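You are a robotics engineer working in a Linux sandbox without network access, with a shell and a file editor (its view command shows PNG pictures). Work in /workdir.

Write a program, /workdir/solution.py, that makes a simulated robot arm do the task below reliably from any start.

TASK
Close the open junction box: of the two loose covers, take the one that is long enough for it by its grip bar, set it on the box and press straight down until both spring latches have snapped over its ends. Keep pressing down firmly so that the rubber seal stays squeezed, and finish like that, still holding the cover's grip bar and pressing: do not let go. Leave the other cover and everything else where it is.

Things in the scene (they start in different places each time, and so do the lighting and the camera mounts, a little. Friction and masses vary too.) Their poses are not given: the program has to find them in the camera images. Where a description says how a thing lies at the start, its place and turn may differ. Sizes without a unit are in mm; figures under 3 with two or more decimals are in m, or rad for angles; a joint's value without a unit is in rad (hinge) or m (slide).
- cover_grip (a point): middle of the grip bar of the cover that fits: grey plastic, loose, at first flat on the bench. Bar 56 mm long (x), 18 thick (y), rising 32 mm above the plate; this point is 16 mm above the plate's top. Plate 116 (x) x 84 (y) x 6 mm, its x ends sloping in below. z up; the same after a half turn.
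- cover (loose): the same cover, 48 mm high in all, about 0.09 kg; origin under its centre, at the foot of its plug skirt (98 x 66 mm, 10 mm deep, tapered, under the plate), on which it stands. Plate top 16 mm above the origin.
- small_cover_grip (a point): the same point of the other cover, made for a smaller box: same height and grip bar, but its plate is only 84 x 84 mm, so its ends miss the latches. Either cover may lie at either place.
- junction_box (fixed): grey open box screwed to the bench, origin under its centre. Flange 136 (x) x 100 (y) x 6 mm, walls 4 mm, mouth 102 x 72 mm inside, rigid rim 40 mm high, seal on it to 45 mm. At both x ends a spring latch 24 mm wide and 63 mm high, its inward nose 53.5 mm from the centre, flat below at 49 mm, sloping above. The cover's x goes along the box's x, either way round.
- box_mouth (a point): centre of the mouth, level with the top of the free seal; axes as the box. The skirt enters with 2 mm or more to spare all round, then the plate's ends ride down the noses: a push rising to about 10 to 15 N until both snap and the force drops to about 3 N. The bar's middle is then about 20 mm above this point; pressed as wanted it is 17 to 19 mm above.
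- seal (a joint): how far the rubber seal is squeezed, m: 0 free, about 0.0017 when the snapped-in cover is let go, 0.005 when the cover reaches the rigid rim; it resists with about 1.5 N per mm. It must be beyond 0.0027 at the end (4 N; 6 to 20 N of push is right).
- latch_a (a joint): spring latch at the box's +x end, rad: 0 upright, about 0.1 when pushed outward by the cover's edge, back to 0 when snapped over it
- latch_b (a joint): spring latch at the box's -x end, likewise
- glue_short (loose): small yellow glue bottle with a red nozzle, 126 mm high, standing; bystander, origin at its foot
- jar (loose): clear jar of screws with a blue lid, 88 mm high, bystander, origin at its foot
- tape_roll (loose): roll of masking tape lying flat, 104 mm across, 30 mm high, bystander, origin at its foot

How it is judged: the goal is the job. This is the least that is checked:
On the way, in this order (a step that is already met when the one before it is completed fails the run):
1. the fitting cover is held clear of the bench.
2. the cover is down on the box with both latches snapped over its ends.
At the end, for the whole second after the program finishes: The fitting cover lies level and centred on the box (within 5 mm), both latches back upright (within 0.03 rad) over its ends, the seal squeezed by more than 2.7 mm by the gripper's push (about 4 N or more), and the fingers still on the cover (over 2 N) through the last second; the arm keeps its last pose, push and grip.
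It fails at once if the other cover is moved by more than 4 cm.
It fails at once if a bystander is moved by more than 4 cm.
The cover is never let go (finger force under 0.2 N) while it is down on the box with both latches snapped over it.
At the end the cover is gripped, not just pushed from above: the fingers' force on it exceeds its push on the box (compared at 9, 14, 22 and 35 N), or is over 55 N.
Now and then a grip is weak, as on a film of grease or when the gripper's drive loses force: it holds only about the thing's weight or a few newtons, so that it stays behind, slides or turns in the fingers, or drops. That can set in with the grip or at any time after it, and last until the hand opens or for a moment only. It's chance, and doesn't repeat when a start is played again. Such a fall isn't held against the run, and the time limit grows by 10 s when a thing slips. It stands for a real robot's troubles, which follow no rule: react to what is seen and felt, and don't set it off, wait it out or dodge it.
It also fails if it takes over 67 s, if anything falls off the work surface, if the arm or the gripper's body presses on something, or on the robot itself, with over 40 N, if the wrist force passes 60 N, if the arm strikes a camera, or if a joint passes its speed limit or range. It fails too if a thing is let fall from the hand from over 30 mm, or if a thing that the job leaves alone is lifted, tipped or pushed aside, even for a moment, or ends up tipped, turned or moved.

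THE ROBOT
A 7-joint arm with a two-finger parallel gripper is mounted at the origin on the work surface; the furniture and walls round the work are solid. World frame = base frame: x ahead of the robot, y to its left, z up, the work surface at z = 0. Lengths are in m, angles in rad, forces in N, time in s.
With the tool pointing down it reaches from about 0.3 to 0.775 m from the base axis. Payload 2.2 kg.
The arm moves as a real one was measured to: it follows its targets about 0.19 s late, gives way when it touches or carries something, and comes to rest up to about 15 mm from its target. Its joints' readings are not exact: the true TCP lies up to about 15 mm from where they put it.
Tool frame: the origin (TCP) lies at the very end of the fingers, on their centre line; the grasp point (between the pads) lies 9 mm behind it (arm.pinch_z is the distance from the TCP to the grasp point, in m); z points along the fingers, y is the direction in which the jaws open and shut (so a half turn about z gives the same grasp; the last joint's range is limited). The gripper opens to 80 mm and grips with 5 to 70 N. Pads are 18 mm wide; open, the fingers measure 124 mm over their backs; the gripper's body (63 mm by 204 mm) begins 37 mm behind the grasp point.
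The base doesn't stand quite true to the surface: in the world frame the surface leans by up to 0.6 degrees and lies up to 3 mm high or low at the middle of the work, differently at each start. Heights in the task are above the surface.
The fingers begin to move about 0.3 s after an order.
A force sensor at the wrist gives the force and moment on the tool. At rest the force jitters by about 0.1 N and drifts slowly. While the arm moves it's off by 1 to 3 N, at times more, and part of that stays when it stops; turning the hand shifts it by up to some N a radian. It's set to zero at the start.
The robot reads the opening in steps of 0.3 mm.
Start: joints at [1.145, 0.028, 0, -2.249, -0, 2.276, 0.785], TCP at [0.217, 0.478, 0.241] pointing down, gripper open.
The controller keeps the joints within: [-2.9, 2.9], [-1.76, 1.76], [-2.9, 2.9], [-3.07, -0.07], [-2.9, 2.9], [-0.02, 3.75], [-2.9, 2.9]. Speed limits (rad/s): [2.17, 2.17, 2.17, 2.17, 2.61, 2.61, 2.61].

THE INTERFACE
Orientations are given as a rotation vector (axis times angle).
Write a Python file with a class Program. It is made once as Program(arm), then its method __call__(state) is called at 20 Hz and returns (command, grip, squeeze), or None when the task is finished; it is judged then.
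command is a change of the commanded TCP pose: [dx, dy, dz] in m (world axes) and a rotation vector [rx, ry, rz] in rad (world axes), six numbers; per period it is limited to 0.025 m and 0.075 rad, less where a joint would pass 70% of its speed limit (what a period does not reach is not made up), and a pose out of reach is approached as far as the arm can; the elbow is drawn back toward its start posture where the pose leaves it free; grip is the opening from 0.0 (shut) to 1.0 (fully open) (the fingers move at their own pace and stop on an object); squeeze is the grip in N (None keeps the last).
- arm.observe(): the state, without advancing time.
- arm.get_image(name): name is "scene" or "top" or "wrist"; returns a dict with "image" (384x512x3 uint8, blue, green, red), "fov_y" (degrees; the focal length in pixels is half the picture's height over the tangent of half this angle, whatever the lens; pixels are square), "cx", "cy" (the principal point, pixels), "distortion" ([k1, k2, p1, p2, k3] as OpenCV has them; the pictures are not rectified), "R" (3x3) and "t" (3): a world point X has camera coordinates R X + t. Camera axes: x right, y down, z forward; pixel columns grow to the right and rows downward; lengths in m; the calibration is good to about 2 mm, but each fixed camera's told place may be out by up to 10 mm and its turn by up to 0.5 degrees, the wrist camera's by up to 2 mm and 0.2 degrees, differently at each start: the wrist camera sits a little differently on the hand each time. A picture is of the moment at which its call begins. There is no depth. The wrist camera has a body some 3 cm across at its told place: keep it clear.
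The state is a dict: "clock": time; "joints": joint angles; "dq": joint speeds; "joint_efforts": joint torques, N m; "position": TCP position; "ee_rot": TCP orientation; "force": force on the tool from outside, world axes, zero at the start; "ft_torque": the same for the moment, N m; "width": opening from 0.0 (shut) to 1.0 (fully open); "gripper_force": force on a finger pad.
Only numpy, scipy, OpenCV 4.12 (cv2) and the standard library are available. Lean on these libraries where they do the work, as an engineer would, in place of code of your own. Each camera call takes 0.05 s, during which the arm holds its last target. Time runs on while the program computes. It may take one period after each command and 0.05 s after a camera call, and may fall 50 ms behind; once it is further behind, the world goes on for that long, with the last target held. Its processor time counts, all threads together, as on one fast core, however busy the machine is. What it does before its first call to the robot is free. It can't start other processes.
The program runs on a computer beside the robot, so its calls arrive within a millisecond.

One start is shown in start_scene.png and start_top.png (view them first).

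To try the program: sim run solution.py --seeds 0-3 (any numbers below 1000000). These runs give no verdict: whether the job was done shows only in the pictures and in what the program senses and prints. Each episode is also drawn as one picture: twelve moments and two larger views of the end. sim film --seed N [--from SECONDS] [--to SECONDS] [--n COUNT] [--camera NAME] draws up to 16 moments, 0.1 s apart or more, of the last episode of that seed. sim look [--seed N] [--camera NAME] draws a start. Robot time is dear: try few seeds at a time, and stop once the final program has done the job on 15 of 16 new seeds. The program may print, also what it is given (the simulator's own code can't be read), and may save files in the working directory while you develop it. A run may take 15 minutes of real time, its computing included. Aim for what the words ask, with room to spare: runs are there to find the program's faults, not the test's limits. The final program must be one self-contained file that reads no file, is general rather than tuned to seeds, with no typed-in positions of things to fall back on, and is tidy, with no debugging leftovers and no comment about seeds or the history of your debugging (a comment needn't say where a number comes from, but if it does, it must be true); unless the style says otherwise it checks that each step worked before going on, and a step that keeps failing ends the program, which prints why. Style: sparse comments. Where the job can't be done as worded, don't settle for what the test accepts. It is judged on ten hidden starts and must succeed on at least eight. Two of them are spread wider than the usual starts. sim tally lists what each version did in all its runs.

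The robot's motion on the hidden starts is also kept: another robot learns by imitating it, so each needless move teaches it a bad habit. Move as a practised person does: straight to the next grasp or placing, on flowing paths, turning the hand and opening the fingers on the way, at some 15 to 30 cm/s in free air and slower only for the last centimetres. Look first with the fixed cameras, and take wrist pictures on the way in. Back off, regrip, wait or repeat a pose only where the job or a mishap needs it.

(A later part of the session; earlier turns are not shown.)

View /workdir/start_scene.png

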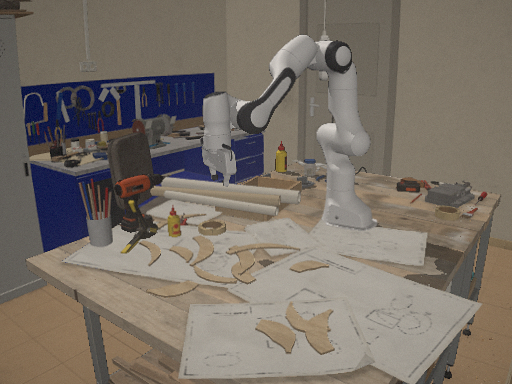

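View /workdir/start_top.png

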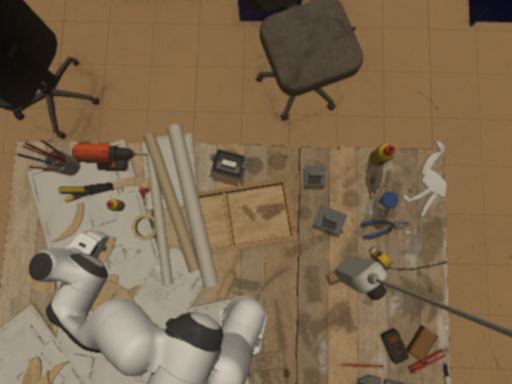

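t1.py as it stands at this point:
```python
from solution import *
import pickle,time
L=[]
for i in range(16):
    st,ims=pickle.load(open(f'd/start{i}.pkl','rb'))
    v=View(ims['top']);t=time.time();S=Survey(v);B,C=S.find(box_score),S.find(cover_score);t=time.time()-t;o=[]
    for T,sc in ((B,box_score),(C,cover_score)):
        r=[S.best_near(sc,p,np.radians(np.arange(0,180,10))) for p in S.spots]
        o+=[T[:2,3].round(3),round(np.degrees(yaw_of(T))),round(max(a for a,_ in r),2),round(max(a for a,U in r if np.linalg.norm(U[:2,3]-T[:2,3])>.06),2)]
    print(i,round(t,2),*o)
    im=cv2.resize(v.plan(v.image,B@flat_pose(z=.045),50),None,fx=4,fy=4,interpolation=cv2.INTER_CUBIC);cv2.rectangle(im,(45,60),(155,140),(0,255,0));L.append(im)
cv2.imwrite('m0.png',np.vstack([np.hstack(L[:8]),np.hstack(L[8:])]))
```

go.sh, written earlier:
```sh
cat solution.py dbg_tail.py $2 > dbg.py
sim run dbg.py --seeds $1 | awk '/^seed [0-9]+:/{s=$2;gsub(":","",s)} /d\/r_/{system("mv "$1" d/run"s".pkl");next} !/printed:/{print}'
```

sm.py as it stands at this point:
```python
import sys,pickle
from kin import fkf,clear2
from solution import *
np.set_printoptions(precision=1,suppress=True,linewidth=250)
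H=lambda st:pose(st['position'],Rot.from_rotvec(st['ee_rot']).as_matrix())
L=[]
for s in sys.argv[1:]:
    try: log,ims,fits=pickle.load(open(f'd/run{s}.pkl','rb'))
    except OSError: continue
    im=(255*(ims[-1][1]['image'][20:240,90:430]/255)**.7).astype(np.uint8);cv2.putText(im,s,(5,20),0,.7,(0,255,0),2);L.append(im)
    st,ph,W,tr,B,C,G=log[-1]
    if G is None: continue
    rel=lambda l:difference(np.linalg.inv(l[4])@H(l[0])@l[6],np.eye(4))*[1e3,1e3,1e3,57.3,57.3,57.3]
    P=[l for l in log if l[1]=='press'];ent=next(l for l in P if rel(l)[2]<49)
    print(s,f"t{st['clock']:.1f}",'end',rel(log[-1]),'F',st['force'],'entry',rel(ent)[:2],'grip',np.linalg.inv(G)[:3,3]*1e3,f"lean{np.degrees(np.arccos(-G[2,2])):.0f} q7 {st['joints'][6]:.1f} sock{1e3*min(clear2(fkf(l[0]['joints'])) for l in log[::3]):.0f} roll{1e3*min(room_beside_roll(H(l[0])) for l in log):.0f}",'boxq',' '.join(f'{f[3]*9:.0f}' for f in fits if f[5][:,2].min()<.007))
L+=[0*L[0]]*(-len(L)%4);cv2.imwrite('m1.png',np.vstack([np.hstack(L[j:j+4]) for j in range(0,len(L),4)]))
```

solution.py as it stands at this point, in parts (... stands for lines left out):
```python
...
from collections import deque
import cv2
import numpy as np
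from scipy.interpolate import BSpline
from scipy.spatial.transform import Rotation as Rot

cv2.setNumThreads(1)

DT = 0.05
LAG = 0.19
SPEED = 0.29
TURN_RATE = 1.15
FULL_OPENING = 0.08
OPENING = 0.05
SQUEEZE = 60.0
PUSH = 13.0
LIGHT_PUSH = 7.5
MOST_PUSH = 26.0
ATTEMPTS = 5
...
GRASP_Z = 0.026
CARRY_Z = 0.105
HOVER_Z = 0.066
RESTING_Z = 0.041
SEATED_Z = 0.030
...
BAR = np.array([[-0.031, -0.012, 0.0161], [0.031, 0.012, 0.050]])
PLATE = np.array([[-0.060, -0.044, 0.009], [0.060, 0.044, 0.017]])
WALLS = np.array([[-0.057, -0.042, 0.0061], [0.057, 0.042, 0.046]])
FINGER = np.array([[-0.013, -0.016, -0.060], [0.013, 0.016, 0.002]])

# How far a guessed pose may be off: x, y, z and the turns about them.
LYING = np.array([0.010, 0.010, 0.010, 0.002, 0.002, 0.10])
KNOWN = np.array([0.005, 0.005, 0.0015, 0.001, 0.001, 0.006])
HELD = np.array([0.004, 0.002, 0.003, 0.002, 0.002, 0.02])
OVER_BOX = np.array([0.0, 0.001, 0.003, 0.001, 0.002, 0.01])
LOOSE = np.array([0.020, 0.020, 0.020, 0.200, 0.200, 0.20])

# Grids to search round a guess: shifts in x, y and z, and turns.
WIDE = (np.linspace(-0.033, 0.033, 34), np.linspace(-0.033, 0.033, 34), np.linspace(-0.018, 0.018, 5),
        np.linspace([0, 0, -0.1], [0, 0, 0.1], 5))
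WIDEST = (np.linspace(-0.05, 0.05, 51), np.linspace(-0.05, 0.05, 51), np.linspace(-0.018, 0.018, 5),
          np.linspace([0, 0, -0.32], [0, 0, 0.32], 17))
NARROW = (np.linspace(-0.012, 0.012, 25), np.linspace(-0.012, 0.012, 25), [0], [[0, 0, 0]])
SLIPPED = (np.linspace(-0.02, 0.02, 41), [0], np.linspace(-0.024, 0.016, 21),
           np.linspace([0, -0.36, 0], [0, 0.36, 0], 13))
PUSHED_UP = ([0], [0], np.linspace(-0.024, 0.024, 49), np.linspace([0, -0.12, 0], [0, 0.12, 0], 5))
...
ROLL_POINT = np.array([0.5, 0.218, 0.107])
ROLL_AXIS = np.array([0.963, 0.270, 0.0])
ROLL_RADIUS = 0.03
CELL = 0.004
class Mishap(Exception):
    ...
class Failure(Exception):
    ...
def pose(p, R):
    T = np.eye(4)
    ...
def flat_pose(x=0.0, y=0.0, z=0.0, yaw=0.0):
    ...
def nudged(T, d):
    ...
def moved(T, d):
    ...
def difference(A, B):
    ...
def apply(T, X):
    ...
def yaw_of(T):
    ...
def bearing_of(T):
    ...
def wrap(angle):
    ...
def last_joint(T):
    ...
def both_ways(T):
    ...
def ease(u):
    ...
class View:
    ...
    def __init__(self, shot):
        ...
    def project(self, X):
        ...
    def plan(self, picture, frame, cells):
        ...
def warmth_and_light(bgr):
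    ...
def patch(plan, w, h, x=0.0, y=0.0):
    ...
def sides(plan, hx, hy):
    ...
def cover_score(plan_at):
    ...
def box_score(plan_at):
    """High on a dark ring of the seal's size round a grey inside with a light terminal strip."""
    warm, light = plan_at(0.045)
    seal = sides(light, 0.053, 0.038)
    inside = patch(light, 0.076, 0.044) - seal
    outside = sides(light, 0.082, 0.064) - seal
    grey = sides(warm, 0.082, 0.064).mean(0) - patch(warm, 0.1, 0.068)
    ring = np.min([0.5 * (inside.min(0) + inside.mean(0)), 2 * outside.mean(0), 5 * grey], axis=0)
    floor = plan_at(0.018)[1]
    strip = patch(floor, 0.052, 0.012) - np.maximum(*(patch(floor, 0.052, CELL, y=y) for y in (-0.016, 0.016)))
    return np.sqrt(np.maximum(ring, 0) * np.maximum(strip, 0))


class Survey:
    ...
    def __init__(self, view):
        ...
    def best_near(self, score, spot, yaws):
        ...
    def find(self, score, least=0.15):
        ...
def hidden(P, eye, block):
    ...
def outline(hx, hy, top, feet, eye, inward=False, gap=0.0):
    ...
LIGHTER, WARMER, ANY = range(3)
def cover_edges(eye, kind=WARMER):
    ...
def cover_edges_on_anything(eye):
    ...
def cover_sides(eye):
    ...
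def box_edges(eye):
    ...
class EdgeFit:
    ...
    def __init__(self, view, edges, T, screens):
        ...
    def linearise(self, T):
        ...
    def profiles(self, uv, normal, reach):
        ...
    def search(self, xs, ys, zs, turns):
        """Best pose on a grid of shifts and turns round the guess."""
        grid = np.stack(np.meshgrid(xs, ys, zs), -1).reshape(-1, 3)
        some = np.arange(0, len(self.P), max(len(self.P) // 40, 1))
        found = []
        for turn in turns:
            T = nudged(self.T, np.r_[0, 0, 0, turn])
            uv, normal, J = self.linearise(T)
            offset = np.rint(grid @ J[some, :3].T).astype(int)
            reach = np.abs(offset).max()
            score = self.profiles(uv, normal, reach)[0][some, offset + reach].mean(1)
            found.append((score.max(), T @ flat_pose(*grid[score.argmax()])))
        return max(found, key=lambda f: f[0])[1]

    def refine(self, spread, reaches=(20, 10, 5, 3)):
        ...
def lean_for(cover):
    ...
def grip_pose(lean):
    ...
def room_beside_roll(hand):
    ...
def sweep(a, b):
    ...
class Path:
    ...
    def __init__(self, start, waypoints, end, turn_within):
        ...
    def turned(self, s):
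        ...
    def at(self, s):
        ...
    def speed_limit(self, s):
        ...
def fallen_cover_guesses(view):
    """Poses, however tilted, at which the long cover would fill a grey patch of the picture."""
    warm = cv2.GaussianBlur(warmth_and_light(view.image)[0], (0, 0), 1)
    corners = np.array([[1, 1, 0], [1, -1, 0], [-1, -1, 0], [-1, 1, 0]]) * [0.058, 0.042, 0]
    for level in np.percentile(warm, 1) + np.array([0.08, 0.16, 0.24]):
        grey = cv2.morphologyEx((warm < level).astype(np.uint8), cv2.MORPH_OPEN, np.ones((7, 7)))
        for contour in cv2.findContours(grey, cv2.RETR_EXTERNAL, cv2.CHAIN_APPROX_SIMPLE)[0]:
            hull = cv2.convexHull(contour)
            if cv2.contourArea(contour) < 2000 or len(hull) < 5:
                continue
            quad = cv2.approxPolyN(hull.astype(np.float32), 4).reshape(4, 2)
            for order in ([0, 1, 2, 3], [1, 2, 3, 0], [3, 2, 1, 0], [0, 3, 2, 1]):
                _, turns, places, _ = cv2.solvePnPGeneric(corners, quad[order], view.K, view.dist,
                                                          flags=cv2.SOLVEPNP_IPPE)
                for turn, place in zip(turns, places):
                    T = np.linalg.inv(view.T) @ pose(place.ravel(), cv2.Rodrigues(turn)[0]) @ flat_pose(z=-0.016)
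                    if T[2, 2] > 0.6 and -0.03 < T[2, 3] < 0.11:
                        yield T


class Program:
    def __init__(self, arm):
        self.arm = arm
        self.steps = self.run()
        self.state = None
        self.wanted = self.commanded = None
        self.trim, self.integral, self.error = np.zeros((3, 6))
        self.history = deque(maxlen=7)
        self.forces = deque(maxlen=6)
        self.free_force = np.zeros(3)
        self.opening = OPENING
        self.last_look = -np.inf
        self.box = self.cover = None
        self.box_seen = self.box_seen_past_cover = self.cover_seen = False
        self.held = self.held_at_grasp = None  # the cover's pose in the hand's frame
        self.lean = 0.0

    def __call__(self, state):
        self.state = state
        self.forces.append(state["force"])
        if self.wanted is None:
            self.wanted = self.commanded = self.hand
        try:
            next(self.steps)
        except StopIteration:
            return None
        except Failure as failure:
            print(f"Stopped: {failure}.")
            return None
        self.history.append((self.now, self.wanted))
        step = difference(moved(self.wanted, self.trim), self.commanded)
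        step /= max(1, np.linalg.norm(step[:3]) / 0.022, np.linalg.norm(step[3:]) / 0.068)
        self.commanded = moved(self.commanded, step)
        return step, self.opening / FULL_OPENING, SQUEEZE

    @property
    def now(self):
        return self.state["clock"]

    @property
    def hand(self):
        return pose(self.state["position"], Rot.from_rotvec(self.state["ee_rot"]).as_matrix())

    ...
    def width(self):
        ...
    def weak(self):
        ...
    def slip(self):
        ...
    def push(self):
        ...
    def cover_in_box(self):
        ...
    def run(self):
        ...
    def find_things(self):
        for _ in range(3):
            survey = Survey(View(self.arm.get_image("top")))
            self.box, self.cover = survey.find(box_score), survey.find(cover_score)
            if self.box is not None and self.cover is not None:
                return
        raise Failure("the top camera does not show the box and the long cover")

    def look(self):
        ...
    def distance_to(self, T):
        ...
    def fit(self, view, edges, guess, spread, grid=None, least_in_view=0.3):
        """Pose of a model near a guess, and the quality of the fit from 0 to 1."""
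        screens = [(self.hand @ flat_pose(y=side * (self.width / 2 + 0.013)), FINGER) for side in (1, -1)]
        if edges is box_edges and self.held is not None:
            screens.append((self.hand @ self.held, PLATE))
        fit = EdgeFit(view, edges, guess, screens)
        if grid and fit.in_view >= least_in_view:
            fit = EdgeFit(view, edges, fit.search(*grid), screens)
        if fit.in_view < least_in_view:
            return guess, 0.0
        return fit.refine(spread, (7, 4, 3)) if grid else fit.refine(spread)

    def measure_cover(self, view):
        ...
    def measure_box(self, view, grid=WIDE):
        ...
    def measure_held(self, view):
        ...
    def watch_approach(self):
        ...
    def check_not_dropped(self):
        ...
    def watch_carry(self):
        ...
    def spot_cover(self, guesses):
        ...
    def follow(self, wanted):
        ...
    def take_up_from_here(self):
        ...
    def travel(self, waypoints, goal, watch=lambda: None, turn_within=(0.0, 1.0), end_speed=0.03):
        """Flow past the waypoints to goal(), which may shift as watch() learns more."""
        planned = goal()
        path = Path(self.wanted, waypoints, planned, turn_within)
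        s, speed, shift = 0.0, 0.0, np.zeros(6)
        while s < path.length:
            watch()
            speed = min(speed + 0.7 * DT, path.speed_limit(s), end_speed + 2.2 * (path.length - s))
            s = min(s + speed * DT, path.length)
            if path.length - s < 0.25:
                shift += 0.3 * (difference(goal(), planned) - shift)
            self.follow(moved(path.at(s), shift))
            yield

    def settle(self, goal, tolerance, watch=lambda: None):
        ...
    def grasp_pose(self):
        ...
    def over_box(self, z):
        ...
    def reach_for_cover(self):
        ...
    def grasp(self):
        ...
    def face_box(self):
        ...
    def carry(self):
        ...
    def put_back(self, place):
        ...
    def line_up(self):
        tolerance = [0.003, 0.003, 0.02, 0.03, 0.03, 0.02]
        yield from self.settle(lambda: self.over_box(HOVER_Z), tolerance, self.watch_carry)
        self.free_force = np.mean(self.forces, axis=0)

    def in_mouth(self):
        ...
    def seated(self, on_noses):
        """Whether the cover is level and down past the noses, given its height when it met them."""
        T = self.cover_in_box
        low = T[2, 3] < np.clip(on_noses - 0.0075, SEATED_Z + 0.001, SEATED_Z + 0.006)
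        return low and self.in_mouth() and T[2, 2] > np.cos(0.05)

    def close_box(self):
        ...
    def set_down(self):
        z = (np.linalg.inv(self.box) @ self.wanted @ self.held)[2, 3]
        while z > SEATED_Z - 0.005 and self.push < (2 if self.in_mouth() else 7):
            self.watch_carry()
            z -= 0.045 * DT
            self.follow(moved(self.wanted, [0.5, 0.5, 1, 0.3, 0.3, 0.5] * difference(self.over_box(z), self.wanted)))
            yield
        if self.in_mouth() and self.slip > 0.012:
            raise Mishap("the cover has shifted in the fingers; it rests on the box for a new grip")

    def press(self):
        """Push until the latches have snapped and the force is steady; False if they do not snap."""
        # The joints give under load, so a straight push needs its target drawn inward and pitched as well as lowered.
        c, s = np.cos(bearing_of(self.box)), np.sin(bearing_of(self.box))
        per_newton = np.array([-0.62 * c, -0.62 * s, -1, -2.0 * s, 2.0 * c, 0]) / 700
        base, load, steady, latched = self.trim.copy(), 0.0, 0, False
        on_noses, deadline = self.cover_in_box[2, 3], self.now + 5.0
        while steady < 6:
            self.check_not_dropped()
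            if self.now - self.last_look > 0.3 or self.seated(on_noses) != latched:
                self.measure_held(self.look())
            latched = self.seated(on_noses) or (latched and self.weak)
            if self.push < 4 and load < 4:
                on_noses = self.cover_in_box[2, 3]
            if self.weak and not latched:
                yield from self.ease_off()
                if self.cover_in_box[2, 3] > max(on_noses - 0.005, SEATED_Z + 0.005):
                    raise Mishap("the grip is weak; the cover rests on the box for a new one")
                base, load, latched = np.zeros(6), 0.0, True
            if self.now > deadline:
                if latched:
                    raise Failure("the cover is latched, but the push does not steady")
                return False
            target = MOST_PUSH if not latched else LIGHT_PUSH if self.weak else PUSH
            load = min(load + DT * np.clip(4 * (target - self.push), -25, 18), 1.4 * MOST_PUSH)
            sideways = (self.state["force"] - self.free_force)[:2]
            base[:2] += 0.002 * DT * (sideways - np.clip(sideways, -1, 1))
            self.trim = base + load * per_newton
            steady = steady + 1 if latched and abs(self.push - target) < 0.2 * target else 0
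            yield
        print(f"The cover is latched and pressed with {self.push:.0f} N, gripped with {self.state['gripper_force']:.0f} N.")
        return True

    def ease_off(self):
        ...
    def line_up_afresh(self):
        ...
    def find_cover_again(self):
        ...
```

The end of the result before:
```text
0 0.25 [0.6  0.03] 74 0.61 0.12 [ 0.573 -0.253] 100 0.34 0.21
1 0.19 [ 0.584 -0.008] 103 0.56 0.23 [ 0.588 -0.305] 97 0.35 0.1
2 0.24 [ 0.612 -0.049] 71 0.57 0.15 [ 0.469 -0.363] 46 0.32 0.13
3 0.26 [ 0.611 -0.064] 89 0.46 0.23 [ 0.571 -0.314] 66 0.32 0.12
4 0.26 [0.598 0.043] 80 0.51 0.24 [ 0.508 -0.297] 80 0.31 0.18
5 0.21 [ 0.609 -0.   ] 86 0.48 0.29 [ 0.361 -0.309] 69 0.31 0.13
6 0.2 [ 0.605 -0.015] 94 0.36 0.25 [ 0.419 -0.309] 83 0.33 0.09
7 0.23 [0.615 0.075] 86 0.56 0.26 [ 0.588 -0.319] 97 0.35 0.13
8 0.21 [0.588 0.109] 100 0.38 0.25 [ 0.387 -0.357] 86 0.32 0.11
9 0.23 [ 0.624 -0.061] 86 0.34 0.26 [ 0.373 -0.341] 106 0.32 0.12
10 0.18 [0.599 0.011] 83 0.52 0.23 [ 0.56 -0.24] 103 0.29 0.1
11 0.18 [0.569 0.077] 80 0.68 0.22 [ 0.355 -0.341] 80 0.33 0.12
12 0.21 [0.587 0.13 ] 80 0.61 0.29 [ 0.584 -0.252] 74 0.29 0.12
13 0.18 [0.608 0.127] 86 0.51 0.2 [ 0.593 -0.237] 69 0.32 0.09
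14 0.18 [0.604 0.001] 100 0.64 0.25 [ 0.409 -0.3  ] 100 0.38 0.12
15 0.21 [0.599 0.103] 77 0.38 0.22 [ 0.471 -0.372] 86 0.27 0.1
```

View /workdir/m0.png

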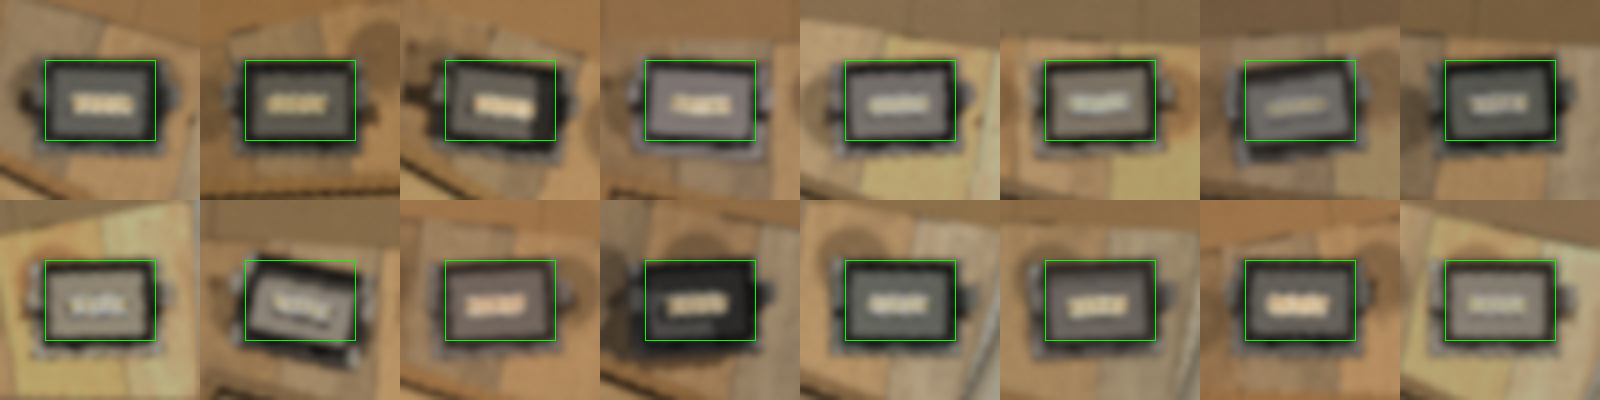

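```bash
cd /workdir; sed -i 's/2 \* outside.mean(0), 5/2 * outside.min(0), 5/; s/return np.sqrt(np.maximum(ring, 0) \* np.maximum(strip, 0))/return ring + 0.6 * np.minimum(strip, 3 * ring)/; s/survey.find(box_score)/survey.find(box_score, 0.4)/' solution.py
python3 - <<'E'
s=open('/workdir/solution.py').read()
s=s.replace('''WIDE = (np.linspace(-0.033, 0.033, 34), np.linspace(-0.033, 0.033, 34), np.linspace(-0.018, 0.018, 5),
        np.linspace([0, 0, -0.1], [0, 0, 0.1], 5))''','''WIDE = (np.linspace(-0.036, 0.036, 29), np.linspace(-0.036, 0.036, 29), np.linspace(-0.018, 0.018, 5),
        np.linspace([0, 0, -0.16], [0, 0, 0.16], 7))''')
open('/workdir/solution.py','w').write(s)
E
python3 t1.py; sh go.sh 11-15; python3 sm.py 11 12 13 14 15
```

View /workdir/m1.png

```text
0 0.33 [0.6  0.03] 77 1.03 0.12 [ 0.573 -0.253] 100 0.34 0.21
1 0.3 [ 0.584 -0.008] 103 0.99 0.13 [ 0.588 -0.305] 97 0.35 0.1
2 0.34 [ 0.613 -0.049] 83 0.91 0.16 [ 0.469 -0.363] 46 0.32 0.13
3 0.36 [ 0.609 -0.064] 91 0.85 0.32 [ 0.571 -0.314] 66 0.32 0.12
4 0.21 [0.594 0.044] 77 0.93 0.24 [ 0.508 -0.297] 80 0.31 0.18
5 0.24 [ 0.609 -0.   ] 86 1.0 0.46 [ 0.361 -0.309] 69 0.31 0.13
6 0.21 [ 0.602 -0.02 ] 89 0.71 0.24 [ 0.419 -0.309] 83 0.33 0.09
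7 0.22 [0.615 0.075] 86 1.02 0.18 [ 0.588 -0.319] 97 0.35 0.13
8 0.23 [0.585 0.104] 100 0.82 0.22 [ 0.387 -0.357] 86 0.32 0.11
9 0.23 [ 0.616 -0.056] 100 0.79 0.36 [ 0.373 -0.341] 106 0.32 0.12
10 0.2 [0.595 0.008] 80 0.89 0.17 [ 0.56 -0.24] 103 0.29 0.1
11 0.2 [0.569 0.077] 83 1.04 0.15 [ 0.355 -0.341] 80 0.33 0.12
12 0.33 [0.587 0.13 ] 80 1.05 0.35 [ 0.584 -0.252] 74 0.29 0.12
13 0.31 [0.608 0.127] 86 0.84 0.22 [ 0.593 -0.237] 69 0.32 0.09
14 0.29 [0.604 0.001] 100 1.08 0.25 [ 0.409 -0.3  ] 100 0.38 0.12
15 0.33 [0.595 0.104] 77 0.8 0.31 [ 0.471 -0.372] 86 0.27 0.1
seed 11: ran (14.54 s, 0.24 s of it while the program computed)
  peaks (forces smoothed over 0.04 s; joint_speed as a share of its limit): {'wrist_N': 16.71, 'joint_speed': 0.33}
    At 8.7 s: the cover is not in; looking at the box afresh.
    The cover is latched and pressed with 12 N, gripped with 60 N.
    0.0 reach_for_cover/travel | 4.8 grasp | 5.5 carry | 8.7 close_box/line_up_afresh | 9.5 close_box/line_up_afresh/travel | 10.7 close_box/line_up_afresh/line_up/settle | 10.9 close_box/set_down | 11.8 close_box/press | 13.2 
seed 12: ran (13.85 s, 0.1 s of it while the program computed)
  peaks (forces smoothed over 0.04 s; joint_speed as a share of its limit): {'wrist_N': 18.56, 'joint_speed': 0.24}
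    At 5.7 s: the grip gave way in the lift.
    The cover is latched and pressed with 14 N, gripped with 60 N.
    0.0 reach_for_cover/travel | 4.7 grasp | 5.4 carry | 5.5 carry/put_back/travel | 5.7 find_cover_again | 6.2 reach_for_cover/travel | 6.3 grasp | 7.0 carry | 9.8 carry/line_up/settle | 9.9 close_box/set_down | 10.8 close_box/press | 12.6 
seed 13: ran (12.31 s, 0.21 s of it while the program computed)
  peaks (forces smoothed over 0.04 s; joint_speed as a share of its limit): {'wrist_N': 20.3, 'joint_speed': 0.23}
    The cover is latched and pressed with 15 N, gripped with 60 N.
    0.0 reach_for_cover/travel | 4.7 grasp | 5.5 carry | 8.2 carry/line_up/settle | 8.3 close_box/set_down | 9.2 close_box/press | 11.0 
seed 14: ran (11.72 s, 0.12 s of it while the program computed)
  peaks (forces smoothed over 0.04 s; joint_speed as a share of its limit): {'wrist_N': 15.47, 'joint_speed': 0.31}
    The cover is latched and pressed with 13 N, gripped with 60 N.
    0.0 reach_for_cover/travel | 4.7 grasp | 5.4 carry | 8.1 carry/line_up/settle | 8.2 close_box/set_down | 9.0 close_box/press | 10.4 
seed 15: ran (12.85 s, 0.2 s of it while the program computed)
  peaks (forces smoothed over 0.04 s; joint_speed as a share of its limit): {'wrist_N': 17.36, 'joint_speed': 0.31}
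    The cover is latched and pressed with 13 N, gripped with 60 N.
    0.0 reach_for_cover/travel | 5.1 grasp | 5.8 carry | 9.1 carry/line_up/settle | 9.2 close_box/set_down | 10.1 close_box/press | 11.6 
seed 11 drawn, picture: /workdir/pics/film_36_11.png
seed 12 drawn, picture: /workdir/pics/film_36_12.png
seed 13 drawn, picture: /workdir/pics/film_36_13.png
seed 14 drawn, picture: /workdir/pics/film_36_14.png
seed 15 drawn, picture: /workdir/pics/film_36_15.png
5 run
Traceback (most recent call last):
  File "/workdir/sm.py", line 14, in <module>
    P=[l for l in log if l[1]=='press'];ent=next(l for l in P if rel(l)[2]<49)
                                            ~~~~^^^^^^^^^^^^^^^^^^^^^^^^^^^^^^
StopIteration
```

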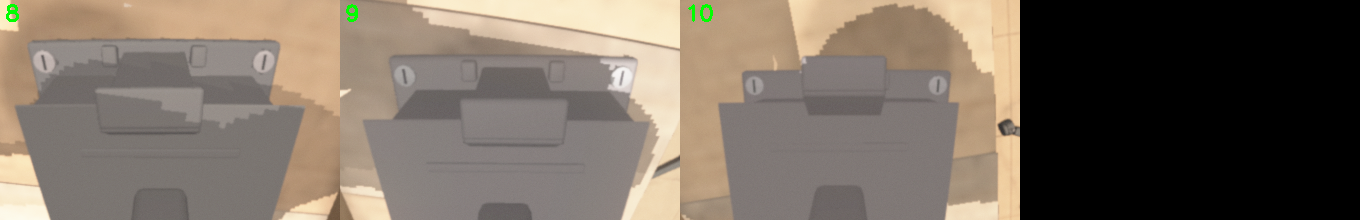

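```bash
cd /workdir; sed -i "s/l\[1\]=='press'\];ent=next(l for l in P if rel(l)\[2\]<49)/'close_box' in l[1]];ent=next((l for l in P if rel(l)[2]<50),log[-1])/" sm.py; python3 sm.py 11 12 13 14 15; python3 an.py 12 l 5 7.3 2;python3 an.py 12 f 4 7.3; python3 an.py 13 l 7.6 12 2; python3 an.py 11 f 0 3;python3 an.py 11 f 7.5 11
```

View /workdir/m0.png

```text
11 t13.2 end [-0.4  2.7 33.1  0.8  0.4 -0. ] F [-1.1  0.9 11.1] entry [-0.5  2.5] grip [-3.3  0.6 24. ] lean16 q7 -0.2 sock11 roll42 boxq 6 0 5 2 5 8 8 8 7 6 5 5 7 7
12 t12.6 end [ 0.5  3.4 31.6  0.8  0.7  0.4] F [-2.3  0.9 12.8] entry [0.2 1.6] grip [-0.2  0.2 24.6] lean0 q7 -0.4 sock66 roll23 boxq 8 6 8 8 8 8 7 8
13 t11.0 end [ 0.1  3.4 30.8  0.8  0.4  0.2] F [-1.6 -0.  13.6] entry [-0.1  1.2] grip [ 0.   1.  25.2] lean0 q7 -0.5 sock80 roll28 boxq 7 6 9 9 9 8 9 9
14 t10.4 end [ 0.2  2.6 32.1  0.9 -0.3  0.1] F [-1.8  0.9 11.2] entry [0.1 1.4] grip [-1.3  0.5 25.3] lean6 q7 -0.9 sock27 roll138 boxq 8 8 9 9 9 9 8
15 t11.6 end [ 0.2  2.7 32.6  0.8  0.4 -0.2] F [-1.9  0.6 11.4] entry [-1.5  0.7] grip [-1.5 -1.9 22.8] lean12 q7 -0.2 sock30 roll30 boxq 5 6 9 8 6 8 9 9
5.00 grasp        err [ 0.7  0.8 -1.3] rel [0. 0. 0.] [0. 0. 0.] F [-0.2 -0.2  0. ] M [-0.4  0.2  0.1] w47.8 g0
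5.10 grasp        err [ 1.3  0.2 -0.8] rel [0. 0. 0.] [0. 0. 0.] F [-0.4 -0.2  0.1] M [-0.6  0.1  0.1] w39.2 g0
5.20 grasp        err [ 1.5 -0.2 -0.7] rel [0. 0. 0.] [0. 0. 0.] F [-0.4 -0.1  0.2] M [-0.5  0.2  0. ] w29.4 g0
5.30 grasp        err [ 1.4 -0.3 -0.9] rel [0. 0. 0.] [0. 0. 0.] F [-1.3  0.5 -0.2] M [0.3 1.8 0.2] w19.6 g0
5.40 carry        err [ 1.7 -0.5 -2.7] rel [-382.9  -52.8    0.4] [ 0.  0. -6.] F [-0.6  0.2  0.5] M [-0.3  0.3 -0. ] w17.6 g60
5.55 carry/put_ba err [ 1.6 -0.6 -0.3] rel [-383.2  -53.1    0.4] [-0.1  0.1 -5.9] F [-0.5  0.3  1.2] M [-0.3 -0.   0.1] w17.9 g14
5.65 find_cover_a err [0. 0. 0.] rel [0. 0. 0.] [0. 0. 0.] F [-0.2 -0.1  0. ] M [-0.8 -0.6  0. ] w17.9 g5
5.75 find_cover_a err [-0.1  0.1 -0.1] rel [0. 0. 0.] [0. 0. 0.] F [-0.3 -0.4  0.5] M [-1.4 -0.5 -0.1] w17.9 g5
5.85 find_cover_a err [ 0.1  0.7 -0.4] rel [0. 0. 0.] [0. 0. 0.] F [-0.1 -0.6  0.4] M [-1.3 -0.5 -0.2] w17.9 g5
5.95 find_cover_a err [-0.   0.8 -0.6] rel [0. 0. 0.] [0. 0. 0.] F [ 0.  -0.1  0.4] M [-0.9 -0.7 -0.1] w17.9 g5
6.05 find_cover_a err [-0.2  0.8 -0.8] rel [0. 0. 0.] [0. 0. 0.] F [-0.2  0.1  0.2] M [-0.6  0.2 -0.1] w24.1 g0
6.15 find_cover_a err [-0.3  0.8 -1. ] rel [0. 0. 0.] [0. 0. 0.] F [-0.3 -0.2  0.1] M [-0.6  0.5  0.1] w33.4 g0
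6.30 grasp        err [-0.1  0.  -1.5] rel [0. 0. 0.] [0. 0. 0.] F [-0.3  0.   0.1] M [-0.5  0.2  0. ] w47.5 g0
6.40 grasp        err [-0.2 -0.2 -1.5] rel [0. 0. 0.] [0. 0. 0.] F [-0.1 -0.3  0. ] M [-0.6  0.4 -0.1] w49.8 g0
6.50 grasp        err [-0.2 -0.2 -1.5] rel [0. 0. 0.] [0. 0. 0.] F [-0.4 -0.1  0. ] M [-0.5  0.4  0. ] w50.0 g0
6.60 grasp        err [-0.   0.4 -1.6] rel [0. 0. 0.] [0. 0. 0.] F [-0.2 -0.1 -0. ] M [-0.3  0.3  0. ] w50.0 g0
6.70 grasp        err [ 0.2  0.9 -1.5] rel [0. 0. 0.] [0. 0. 0.] F [-0.2 -0.1  0.3] M [-0.2  0.3  0.1] w43.7 g0
6.80 grasp        err [ 0.2  0.6 -1.3] rel [0. 0. 0.] [0. 0. 0.] F [0.1 0.1 0.3] M [-0.3  0.4  0.1] w34.4 g0
6.90 grasp        err [ 0.1  0.  -1. ] rel [0. 0. 0.] [0. 0. 0.] F [-0.1  0.   0.1] M [-0.5  0.3 -0. ] w24.4 g0
7.00 grasp        err [ 0.2 -0.3 -0.6] rel [0. 0. 0.] [0. 0. 0.] F [-0.1  0.  -0.6] M [-0.7  0.4 -0. ] w17.6 g60
7.15 carry        err [ 0.3  0.1 -5.9] rel [-382.6  -52.9    0.3] [ 0.   0.  -5.7] F [-0.2 -0.1 -0.7] M [-0.9  0.5 -0.1] w17.6 g60
7.25 carry        err [  0.4   0.2 -18.1] rel [-382.6  -53.     0.4] [ 0.   0.  -5.7] F [-0.1 -0.  -0.8] M [-0.5  0.5  0. ] w17.6 g60
4.30 cov  q0.68 v0.68                                          [ 586.1 -270.     9.9] 74.9
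5.40 cov  q0.89 v0.52                                          [ 587.6 -269.8    9.4] 75.1
6.20 cov  q0.93 v0.50                                          [ 587.7 -269.9    9.2] 75.4
7.05 cov  q0.93 v0.52                                          [ 587.8 -269.8    9.4] 75.4
7.71 carry        err [ -4.5 -10.   18.6] rel [-10.1   2.7 104.8] [ 0.4 -0.5  0.6] F [ 0.5  1.5 -0.7] M [ 0.3 -0.1  0.1] w17.6 g60
7.81 carry        err [-3.9 -2.1 24.4] rel [ -2.8   4.  102.8] [ 0.4 -0.4  0.4] F [ 0.3  1.2 -0. ] M [0.  0.1 0.1] w17.6 g60
7.96 carry        err [-2.5  2.5 18.6] rel [ 2.1  3.  90.5] [ 0.5 -0.4  0.3] F [ 0.3  0.3 -0.6] M [-0.1 -0.1  0.1] w17.6 g60
8.06 carry        err [-2.4  0.5 14.4] rel [-0.3  2.5 81.5] [ 0.6 -0.3  0.1] F [ 0.  -0.1 -1.1] M [-0.6 -0.1  0.1] w17.6 g60
8.21 carry/line_u err [-2.  -3.4  4.5] rel [-3.7  1.9 70.6] [ 0.6 -0.2 -0.2] F [ 0.2 -0.5 -1.5] M [-1.3 -0.1  0.1] w17.6 g60
8.31 close_box/se err [-1.7 -3.   3.7] rel [-3.3  1.5 67.5] [ 0.6 -0.2 -0.2] F [ 0.4  0.  -1.3] M [-1.  -0.   0.2] w17.6 g60
8.46 close_box/se err [-1.  -0.2  6.5] rel [-0.2  1.2 65.8] [ 0.6 -0.3  0.1] F [ 0.8  0.2 -1.1] M [-0.5 -0.1  0.1] w17.6 g60
8.56 close_box/se err [-0.9  0.4 10.5] rel [ 0.5  1.3 65.3] [ 0.5 -0.3  0.1] F [ 0.6  0.4 -0.9] M [-0.4  0.   0.2] w17.6 g60
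8.71 close_box/se err [-0.5 -0.9 10.9] rel [-0.8  0.6 61.2] [ 0.4 -0.3 -0. ] F [ 0.  -0.3 -0.6] M [-0.9 -0.1 -0. ] w17.6 g60
8.81 close_box/se err [-0.5 -1.4 11.7] rel [-1.6  0.4 57.5] [ 0.4 -0.3 -0.1] F [-0.1 -0.  -1.1] M [-0.9 -0.   0. ] w17.6 g60
8.96 close_box/se err [-1.  -0.4  9.1] rel [-0.4  1.1 50.4] [ 0.4 -0.2  0.1] F [-0.3 -0.1 -1.4] M [-0.7  0.   0.2] w17.6 g60
9.06 close_box/se err [-1.  -0.2 10.2] rel [-0.4  1.1 47. ] [ 0.4 -0.2  0.1] F [ 0.4  0.3 -0.8] M [-0.5  0.1  0.1] w17.6 g60
9.21 close_box/pr err [-0.1 -0.1  7.4] rel [-0.1  0.2 42. ] [ 0.3 -0.2  0.1] F [0.3 1.3 0.8] M [2.5 0.1 0.1] w17.6 g60
9.31 close_box/pr err [0.6 0.6 6.2] rel [ 0.7 -0.5 40.8] [ 0.1 -0.2  0.1] F [-0.6 -0.6  3.3] M [-1.1  1.3  0. ] w17.6 g60
9.46 close_box/pr err [0.6 0.3 5.9] rel [ 0.4 -0.5 40.4] [ 0.1 -0.1  0.1] F [ 0.3 -0.1  4.3] M [-0.3 -0.1  0. ] w17.6 g60
9.56 close_box/pr err [0.6 0.3 5.6] rel [ 0.3 -0.5 40.2] [ 0.1 -0.1  0.2] F [ 0.6 -0.1  4.6] M [ 0.  -0.7 -0. ] w17.6 g60
9.66 close_box/pr err [0.3 0.3 5.1] rel [ 0.2 -0.2 39.6] [ 0.2 -0.   0.2] F [0.7 0.1 5.6] M [ 0.2 -1.2  0. ] w17.6 g60
9.81 close_box/pr err [0.  0.3 4.4] rel [ 0.2  0.1 38.9] [0.2 0.  0.2] F [0.7 0.  7.3] M [ 0.2 -1.3  0. ] w17.6 g60
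9.91 close_box/pr err [-0.1  0.2  4. ] rel [ 0.1  0.2 38.6] [0.3 0.  0.2] F [1.3 0.3 7.7] M [ 0.4 -1.5  0. ] w17.6 g60
10.01 close_box/pr err [-0.3  0.2  3.4] rel [ 0.   0.5 38. ] [0.3 0.1 0.2] F [1.2 0.4 9.1] M [ 0.6 -1.9  0. ] w17.6 g60
10.16 close_box/pr err [-0.7  0.2  2.7] rel [-0.   0.8 37.2] [0.4 0.2 0.2] F [ 1.5  0.2 10.4] M [ 0.7 -2.1 -0. ] w17.6 g60
10.26 close_box/pr err [-0.8  0.1  2.5] rel [-0.1  0.9 37. ] [0.4 0.2 0.2] F [ 1.5  0.6 11.4] M [ 0.7 -2.1  0.1] w17.6 g60
10.36 close_box/pr err [-1.   0.1  2. ] rel [-0.2  1.1 36.5] [0.4 0.2 0.3] F [ 1.7  0.6 12.6] M [ 1.1 -2.7  0. ] w17.6 g60
10.56 close_box/pr err [-3.2  0.7 -4. ] rel [ 0.1  3.4 30.7] [0.8 0.4 0.2] F [0.3 0.8 9.7] M [ 4.9 -2.3  0.2] w17.6 g60
10.66 close_box/pr err [-3.3  0.7 -4.2] rel [ 0.1  3.5 30.5] [0.8 0.4 0.2] F [-1.4  0.2 14. ] M [ 4.5 -1.8  0. ] w17.6 g60
10.76 close_box/pr err [-3.3  0.7 -4.2] rel [ 0.1  3.4 30.8] [0.8 0.4 0.2] F [-1.4  0.2 13.7] M [ 4.1 -1.6  0. ] w17.6 g60
10.91 close_box/pr err [-3.3  0.7 -4.2] rel [ 0.1  3.4 30.8] [0.8 0.4 0.2] F [-1.1  0.1 13.7] M [ 4.1 -1.7  0. ] w17.6 g60
11.01              err [-3.3  0.7 -4.2] rel [ 0.1  3.4 30.8] [0.8 0.4 0.2] F [-1.6 -0.  13.6] M [ 4.1 -0.9 -0. ] w17.6 g60
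1.97 box  q0.72 v1.00                                          [594.2  64.7   6.1] 77.5
7.67 cov  q1.00 v0.49                                          [536.9 -33.5 114.7] 78.8
8.02 cov  q1.00 v0.49                                          [575.6  35.3 112.5] 78.8
8.02 box  q0.04 v0.39                                          [586.9  56.2   4.8] 77.5
8.27 cov  q1.00 v0.49                                          [591.6  60.2 103.3] 78.6
8.27 box  q0.54 v0.38                                          [591.6  68.    4.2] 77.4
8.52 cov  q1.00 v0.49                                          [594.2  65.9  84.3] 78.2
8.52 box  q0.22 v0.30                                          [590.6  68.3   5. ] 77.5
9.52 held q0.96 v0.56 [-3.2  0.3 23.7] [ 0.4 15.9  0.1]
9.52 box  q0.54 v0.44                                          [587.   64.9 -10.3] 76.7
9.74 cov  q1.00 v0.49                                          [594.8  57.7 132.9] 77.6
9.74 box  q0.87 v0.47                                          [590.5  66.    1.1] 76.9
9.99 cov  q0.97 v0.49                                          [590.8  57.4 128.3] 77.5
9.99 box  q0.93 v0.46                                          [590.   66.5   0.9] 76.9
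10.24 cov  q0.97 v0.49                                          [586.3  61.9 108. ] 77.8
10.24 box  q0.86 v0.39                                          [590.4  67.4   0.5] 76.9
10.49 cov  q1.00 v0.49                                          [585.6  64.2  83.7] 77.6
10.49 box  q0.76 v0.33                                          [590.   68.    0.5] 76.9
10.74 cov  q1.00 v0.49                                          [585.9  65.6  73. ] 77.4
10.74 box  q0.68 v0.29                                          [589.9  68.3   0.6] 76.9
10.99 cov  q1.00 v0.49                                          [586.9  66.9  67.5] 77.2
10.99 box  q0.59 v0.27                                          [590.   68.3   0.3] 76.8
```

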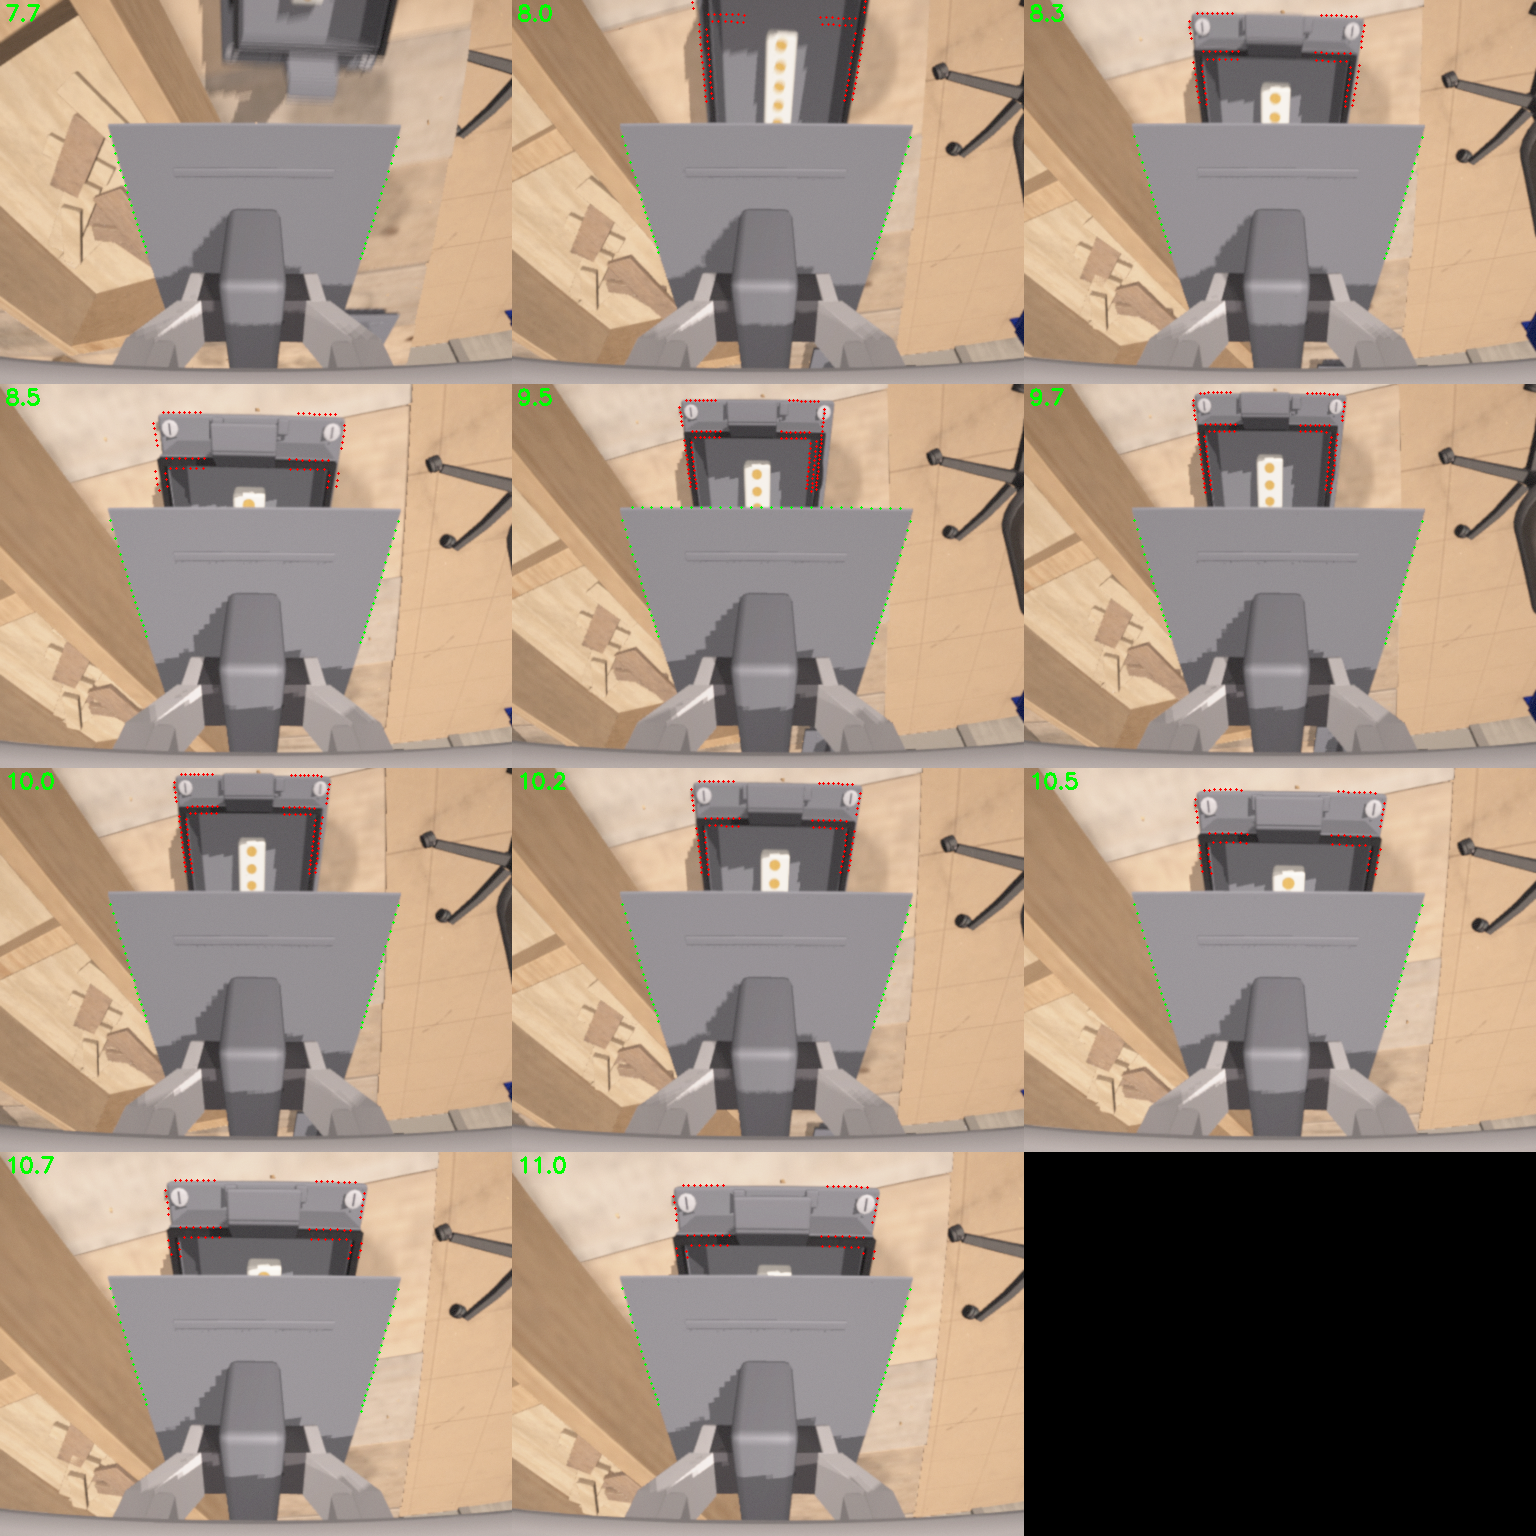

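```bash
cd /workdir; cat > rp.py <<'E'
import sys,pickle,solution
from solution import *
np.set_printoptions(precision=1,suppress=True,linewidth=250)
rng=np.random.default_rng(0);tot=[]
for s in sys.argv[1:]:
    log,ims,fits=pickle.load(open(f'd/run{s}.pkl','rb'));B=log[-1][4];res=[]
    idx=sorted({f[0] for f in fits if f[5][:,2].min()<.007 and ims[f[0]][0]['width']<.3})[:3]
    for k in range(12):
        P=Program(None);P.box=nudged(B,rng.uniform(-1,1,6)*[.007,.008,.007,0,0,.015]);P.box_seen=True
        for i in idx:
            P.state=ims[i][0];P.held=next(l[6] for l in log if l[0]['clock']>=P.now-.01);P.measure_box(View(ims[i][1]))
        res.append(np.r_[P.box_seen_past_cover,abs(difference(P.box,B))[[0,1,2,5]]*[1e3,1e3,1e3,57]])
    res=np.array(res);print(s,int(res[:,0].sum()),res[res[:,0]>0,1:].max(0))
E
python3 rp.py 8 9 10 11 12 13 14 15; python3 - <<'E'
s=open('solution.py').read()
def rep(a,b):
    global s
    assert s.count(a)==1,a
    s=s.replace(a,b)
rep("KNOWN = np.array([0.005, 0.005, 0.0015, 0.001, 0.001, 0.006])","KNOWN = np.array([0.005, 0.005, 0.004, 0.001, 0.001, 0.01])")
rep("            score = self.profiles(uv, normal, reach)[0][some, offset + reach].mean(1)\n","            strength = cv2.GaussianBlur(self.profiles(uv, normal, reach)[0], (7, 1), 0)\n            score = strength[some, offset + reach].mean(1)\n")
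rep("fit.refine(spread, (7, 4, 3))","fit.refine(spread, (10, 7, 5, 3))")
rep("on_noses - 0.0075, SEATED_Z + 0.001, SEATED_Z + 0.006","on_noses - 0.007, SEATED_Z + 0.001, SEATED_Z + 0.007")
rep("-0.62 * c, -0.62 * s","-0.55 * c, -0.55 * s")
rep("tolerance = [0.003, 0.003, 0.02, 0.03, 0.03, 0.02]","tolerance = [0.0045, 0.0045, 0.02, 0.03, 0.03, 0.02]")
rep("s = min(s + speed * DT, path.length)","s = min(s + min(speed * self.elapsed, 0.02), path.length)")
rep("z -= 0.045 * DT","z -= 0.04 * self.elapsed")
rep('''    @property
    def hand(self):''','''    @property
    def elapsed(self):
        """Time since the last command, which a picture lengthens."""
        return np.clip(self.now - self.history[-1][0], DT, 2 * DT) if self.history else DT

    @property
    def hand(self):''')
rep("SPEED = 0.29","SPEED = 0.28")
open('solution.py','w').write(s)
E
python3 rp.py 8 9 10 11 12 13 14 15; sh go.sh 0-7; python3 sm.py 0 1 2 3 4 5 6 7
```

View /workdir/m1.png

```text
8 12 [2.3 4.1 7.  0.7]
9 9 [0.8 1.9 3.8 0.4]
10 9 [2.5 2.1 6.2 0.4]
11 3 [1.1 1.1 1.2 0.5]
12 11 [1.6 3.  6.4 0.5]
13 10 [1.2 3.  6.2 0.6]
14 10 [0.9 1.  4.3 0.5]
15 9 [0.5 1.  0.8 0.2]
8 12 [0.5 1.4 0.4 0.3]
9 12 [0.1 1.  0.4 0.2]
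10 12 [0.9 1.9 3.4 0.2]
11 12 [0.9 1.3 0.2 0.3]
12 12 [0.9 1.5 1.8 0.3]
13 12 [0.5 1.1 0.3 0.2]
14 12 [0.8 0.8 2.6 0.3]
15 12 [0.4 0.8 0.4 0.1]
seed 0: ran (11.3 s, 0.15 s of it while the program computed)
  peaks (forces smoothed over 0.04 s; joint_speed as a share of its limit): {'wrist_N': 19.24, 'joint_speed': 0.4}
    The cover is latched and pressed with 15 N, gripped with 60 N.
    0.0 reach_for_cover/travel | 4.5 grasp | 5.3 carry | 7.5 close_box/set_down | 8.3 close_box/press | 10.0 
seed 1: ran (11.53 s, 0.13 s of it while the program computed)
  peaks (forces smoothed over 0.04 s; joint_speed as a share of its limit): {'wrist_N': 19.0, 'joint_speed': 0.3}
    The cover is latched and pressed with 15 N, gripped with 60 N.
    0.0 reach_for_cover/travel | 4.8 grasp | 5.5 carry | 7.8 close_box/set_down | 8.6 close_box/press | 10.2 
seed 2: ran (13.52 s, 0.17 s of it while the program computed)
  peaks (forces smoothed over 0.04 s; joint_speed as a share of its limit): {'wrist_N': 20.21, 'joint_speed': 0.25}
    At 5.9 s: the grip gave way in the lift.
    The cover is latched and pressed with 12 N, gripped with 60 N.
    0.0 reach_for_cover/travel | 4.9 grasp | 5.7 carry | 5.8 carry/put_back/travel | 5.9 find_cover_again | 6.5 reach_for_cover/travel | 6.6 grasp | 7.3 carry | 9.8 close_box/set_down | 10.6 close_box/press | 12.2 
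seed 3: ran (11.38 s, 0.18 s of it while the program computed)
  peaks (forces smoothed over 0.04 s; joint_speed as a share of its limit): {'wrist_N': 19.14, 'joint_speed': 0.22}
    The cover is latched and pressed with 13 N, gripped with 60 N.
    0.0 reach_for_cover/travel | 4.8 grasp | 5.6 carry | 7.7 close_box/set_down | 8.5 close_box/press | 10.1 
seed 4: ran (11.61 s, 0.16 s of it while the program computed)
  peaks (forces smoothed over 0.04 s; joint_speed as a share of its limit): {'wrist_N': 18.99, 'joint_speed': 0.26}
    The cover is latched and pressed with 15 N, gripped with 60 N.
    0.0 reach_for_cover/travel | 4.7 grasp | 5.4 carry | 7.9 carry/line_up/settle | 7.9 close_box/set_down | 8.8 close_box/press | 10.3 
seed 5: ran (11.82 s, 0.17 s of it while the program computed)
  peaks (forces smoothed over 0.04 s; joint_speed as a share of its limit): {'wrist_N': 21.69, 'joint_speed': 0.33}
    The cover is latched and pressed with 12 N, gripped with 60 N.
    0.0 reach_for_cover/travel | 4.6 grasp | 5.4 carry | 8.0 close_box/set_down | 8.8 close_box/press | 10.5 
seed 6: ran (11.3 s, 0.1 s of it while the program computed)
  peaks (forces smoothed over 0.04 s; joint_speed as a share of its limit): {'wrist_N': 16.94, 'joint_speed': 0.29}
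    The cover is latched and pressed with 13 N, gripped with 60 N.
    0.0 reach_for_cover/travel | 4.6 grasp | 5.3 carry | 7.8 close_box/set_down | 8.7 close_box/press | 10.0 
seed 7: ran (11.86 s, 0.16 s of it while the program computed)
  peaks (forces smoothed over 0.04 s; joint_speed as a share of its limit): {'wrist_N': 21.14, 'joint_speed': 0.3}
    The cover is latched and pressed with 14 N, gripped with 60 N.
    0.0 reach_for_cover/travel | 4.9 grasp | 5.6 carry | 8.3 close_box/set_down | 9.2 close_box/press | 10.6 
seed 0 drawn, picture: /workdir/pics/film_44_0.png
seed 1 drawn, picture: /workdir/pics/film_44_1.png
seed 2 drawn, picture: /workdir/pics/film_44_2.png
seed 3 drawn, picture: /workdir/pics/film_44_3.png
seed 4 drawn, picture: /workdir/pics/film_44_4.png
seed 5 drawn, picture: /workdir/pics/film_44_5.png
seed 6 drawn, picture: /workdir/pics/film_44_6.png
seed 7 drawn, picture: /workdir/pics/film_44_7.png
8 run
0 t10.0 end [ 0.2  3.  31.3  0.8  0.2 -0.1] F [-4.  -0.2 14.5] entry [-1.9  2.3] grip [-1.4  0.7 25.8] lean1 q7 -0.5 sock74 roll110 boxq 8 8 9 9 9 9 9
1 t10.2 end [ 1.5  2.3 30.8  0.7 -0.5  0. ] F [-3.8  0.9 14.2] entry [0.4 3. ] grip [-1.6 -1.6 26.6] lean0 q7 -1.1 sock49 roll133 boxq 7 8 9 9 8 9 8
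2 t12.2 end [ 0.4  2.6 32.3  0.9  0.8  0.2] F [-0.   1.4 11.5] entry [-2.   1.2] grip [-0.5  0.4 24.6] lean11 q7 -0.4 sock30 roll132 boxq 8 7 9 8 7 9 9
3 t10.1 end [ 0.2  3.1 31.3  0.9 -0.1  0.2] F [-2.9  0.4 12.1] entry [0.1 3.1] grip [-1.4  0.4 26.2] lean0 q7 -0.9 sock50 roll132 boxq 8 9 8 8 9 9 9
4 t10.3 end [ 0.1  2.  31.8  1.  -0.1  0. ] F [-3.3  0.4 13.9] entry [-1.3  1.3] grip [-0.7 -0.1 25.8] lean1 q7 -0.5 sock47 roll104 boxq 8 8 9 9 9 9 9
5 t10.5 end [ 0.   2.3 31.5  1.  -0.2 -0.2] F [-1.1  0.6 11.1] entry [-1.2  1.1] grip [-1.5  0.4 26.1] lean11 q7 -0.5 sock23 roll123 boxq 8 8 9 9 9 9
6 t10.0 end [-0.6  1.5 31.6  0.9 -0.1 -0.1] F [-2.8  1.  12.7] entry [-0.9  0.9] grip [-1.6  0.5 25.9] lean6 q7 -0.6 sock37 roll137 boxq 8 8 9 9 9 9 9
7 t10.6 end [-0.9  0.7 31.4  0.5 -0.2  0. ] F [-3.   1.8 13.6] entry [-0.3  1.5] grip [-1.1 -0.6 26.4] lean1 q7 -0.6 sock45 roll78 boxq 8 8 6 4 5 5 6
```

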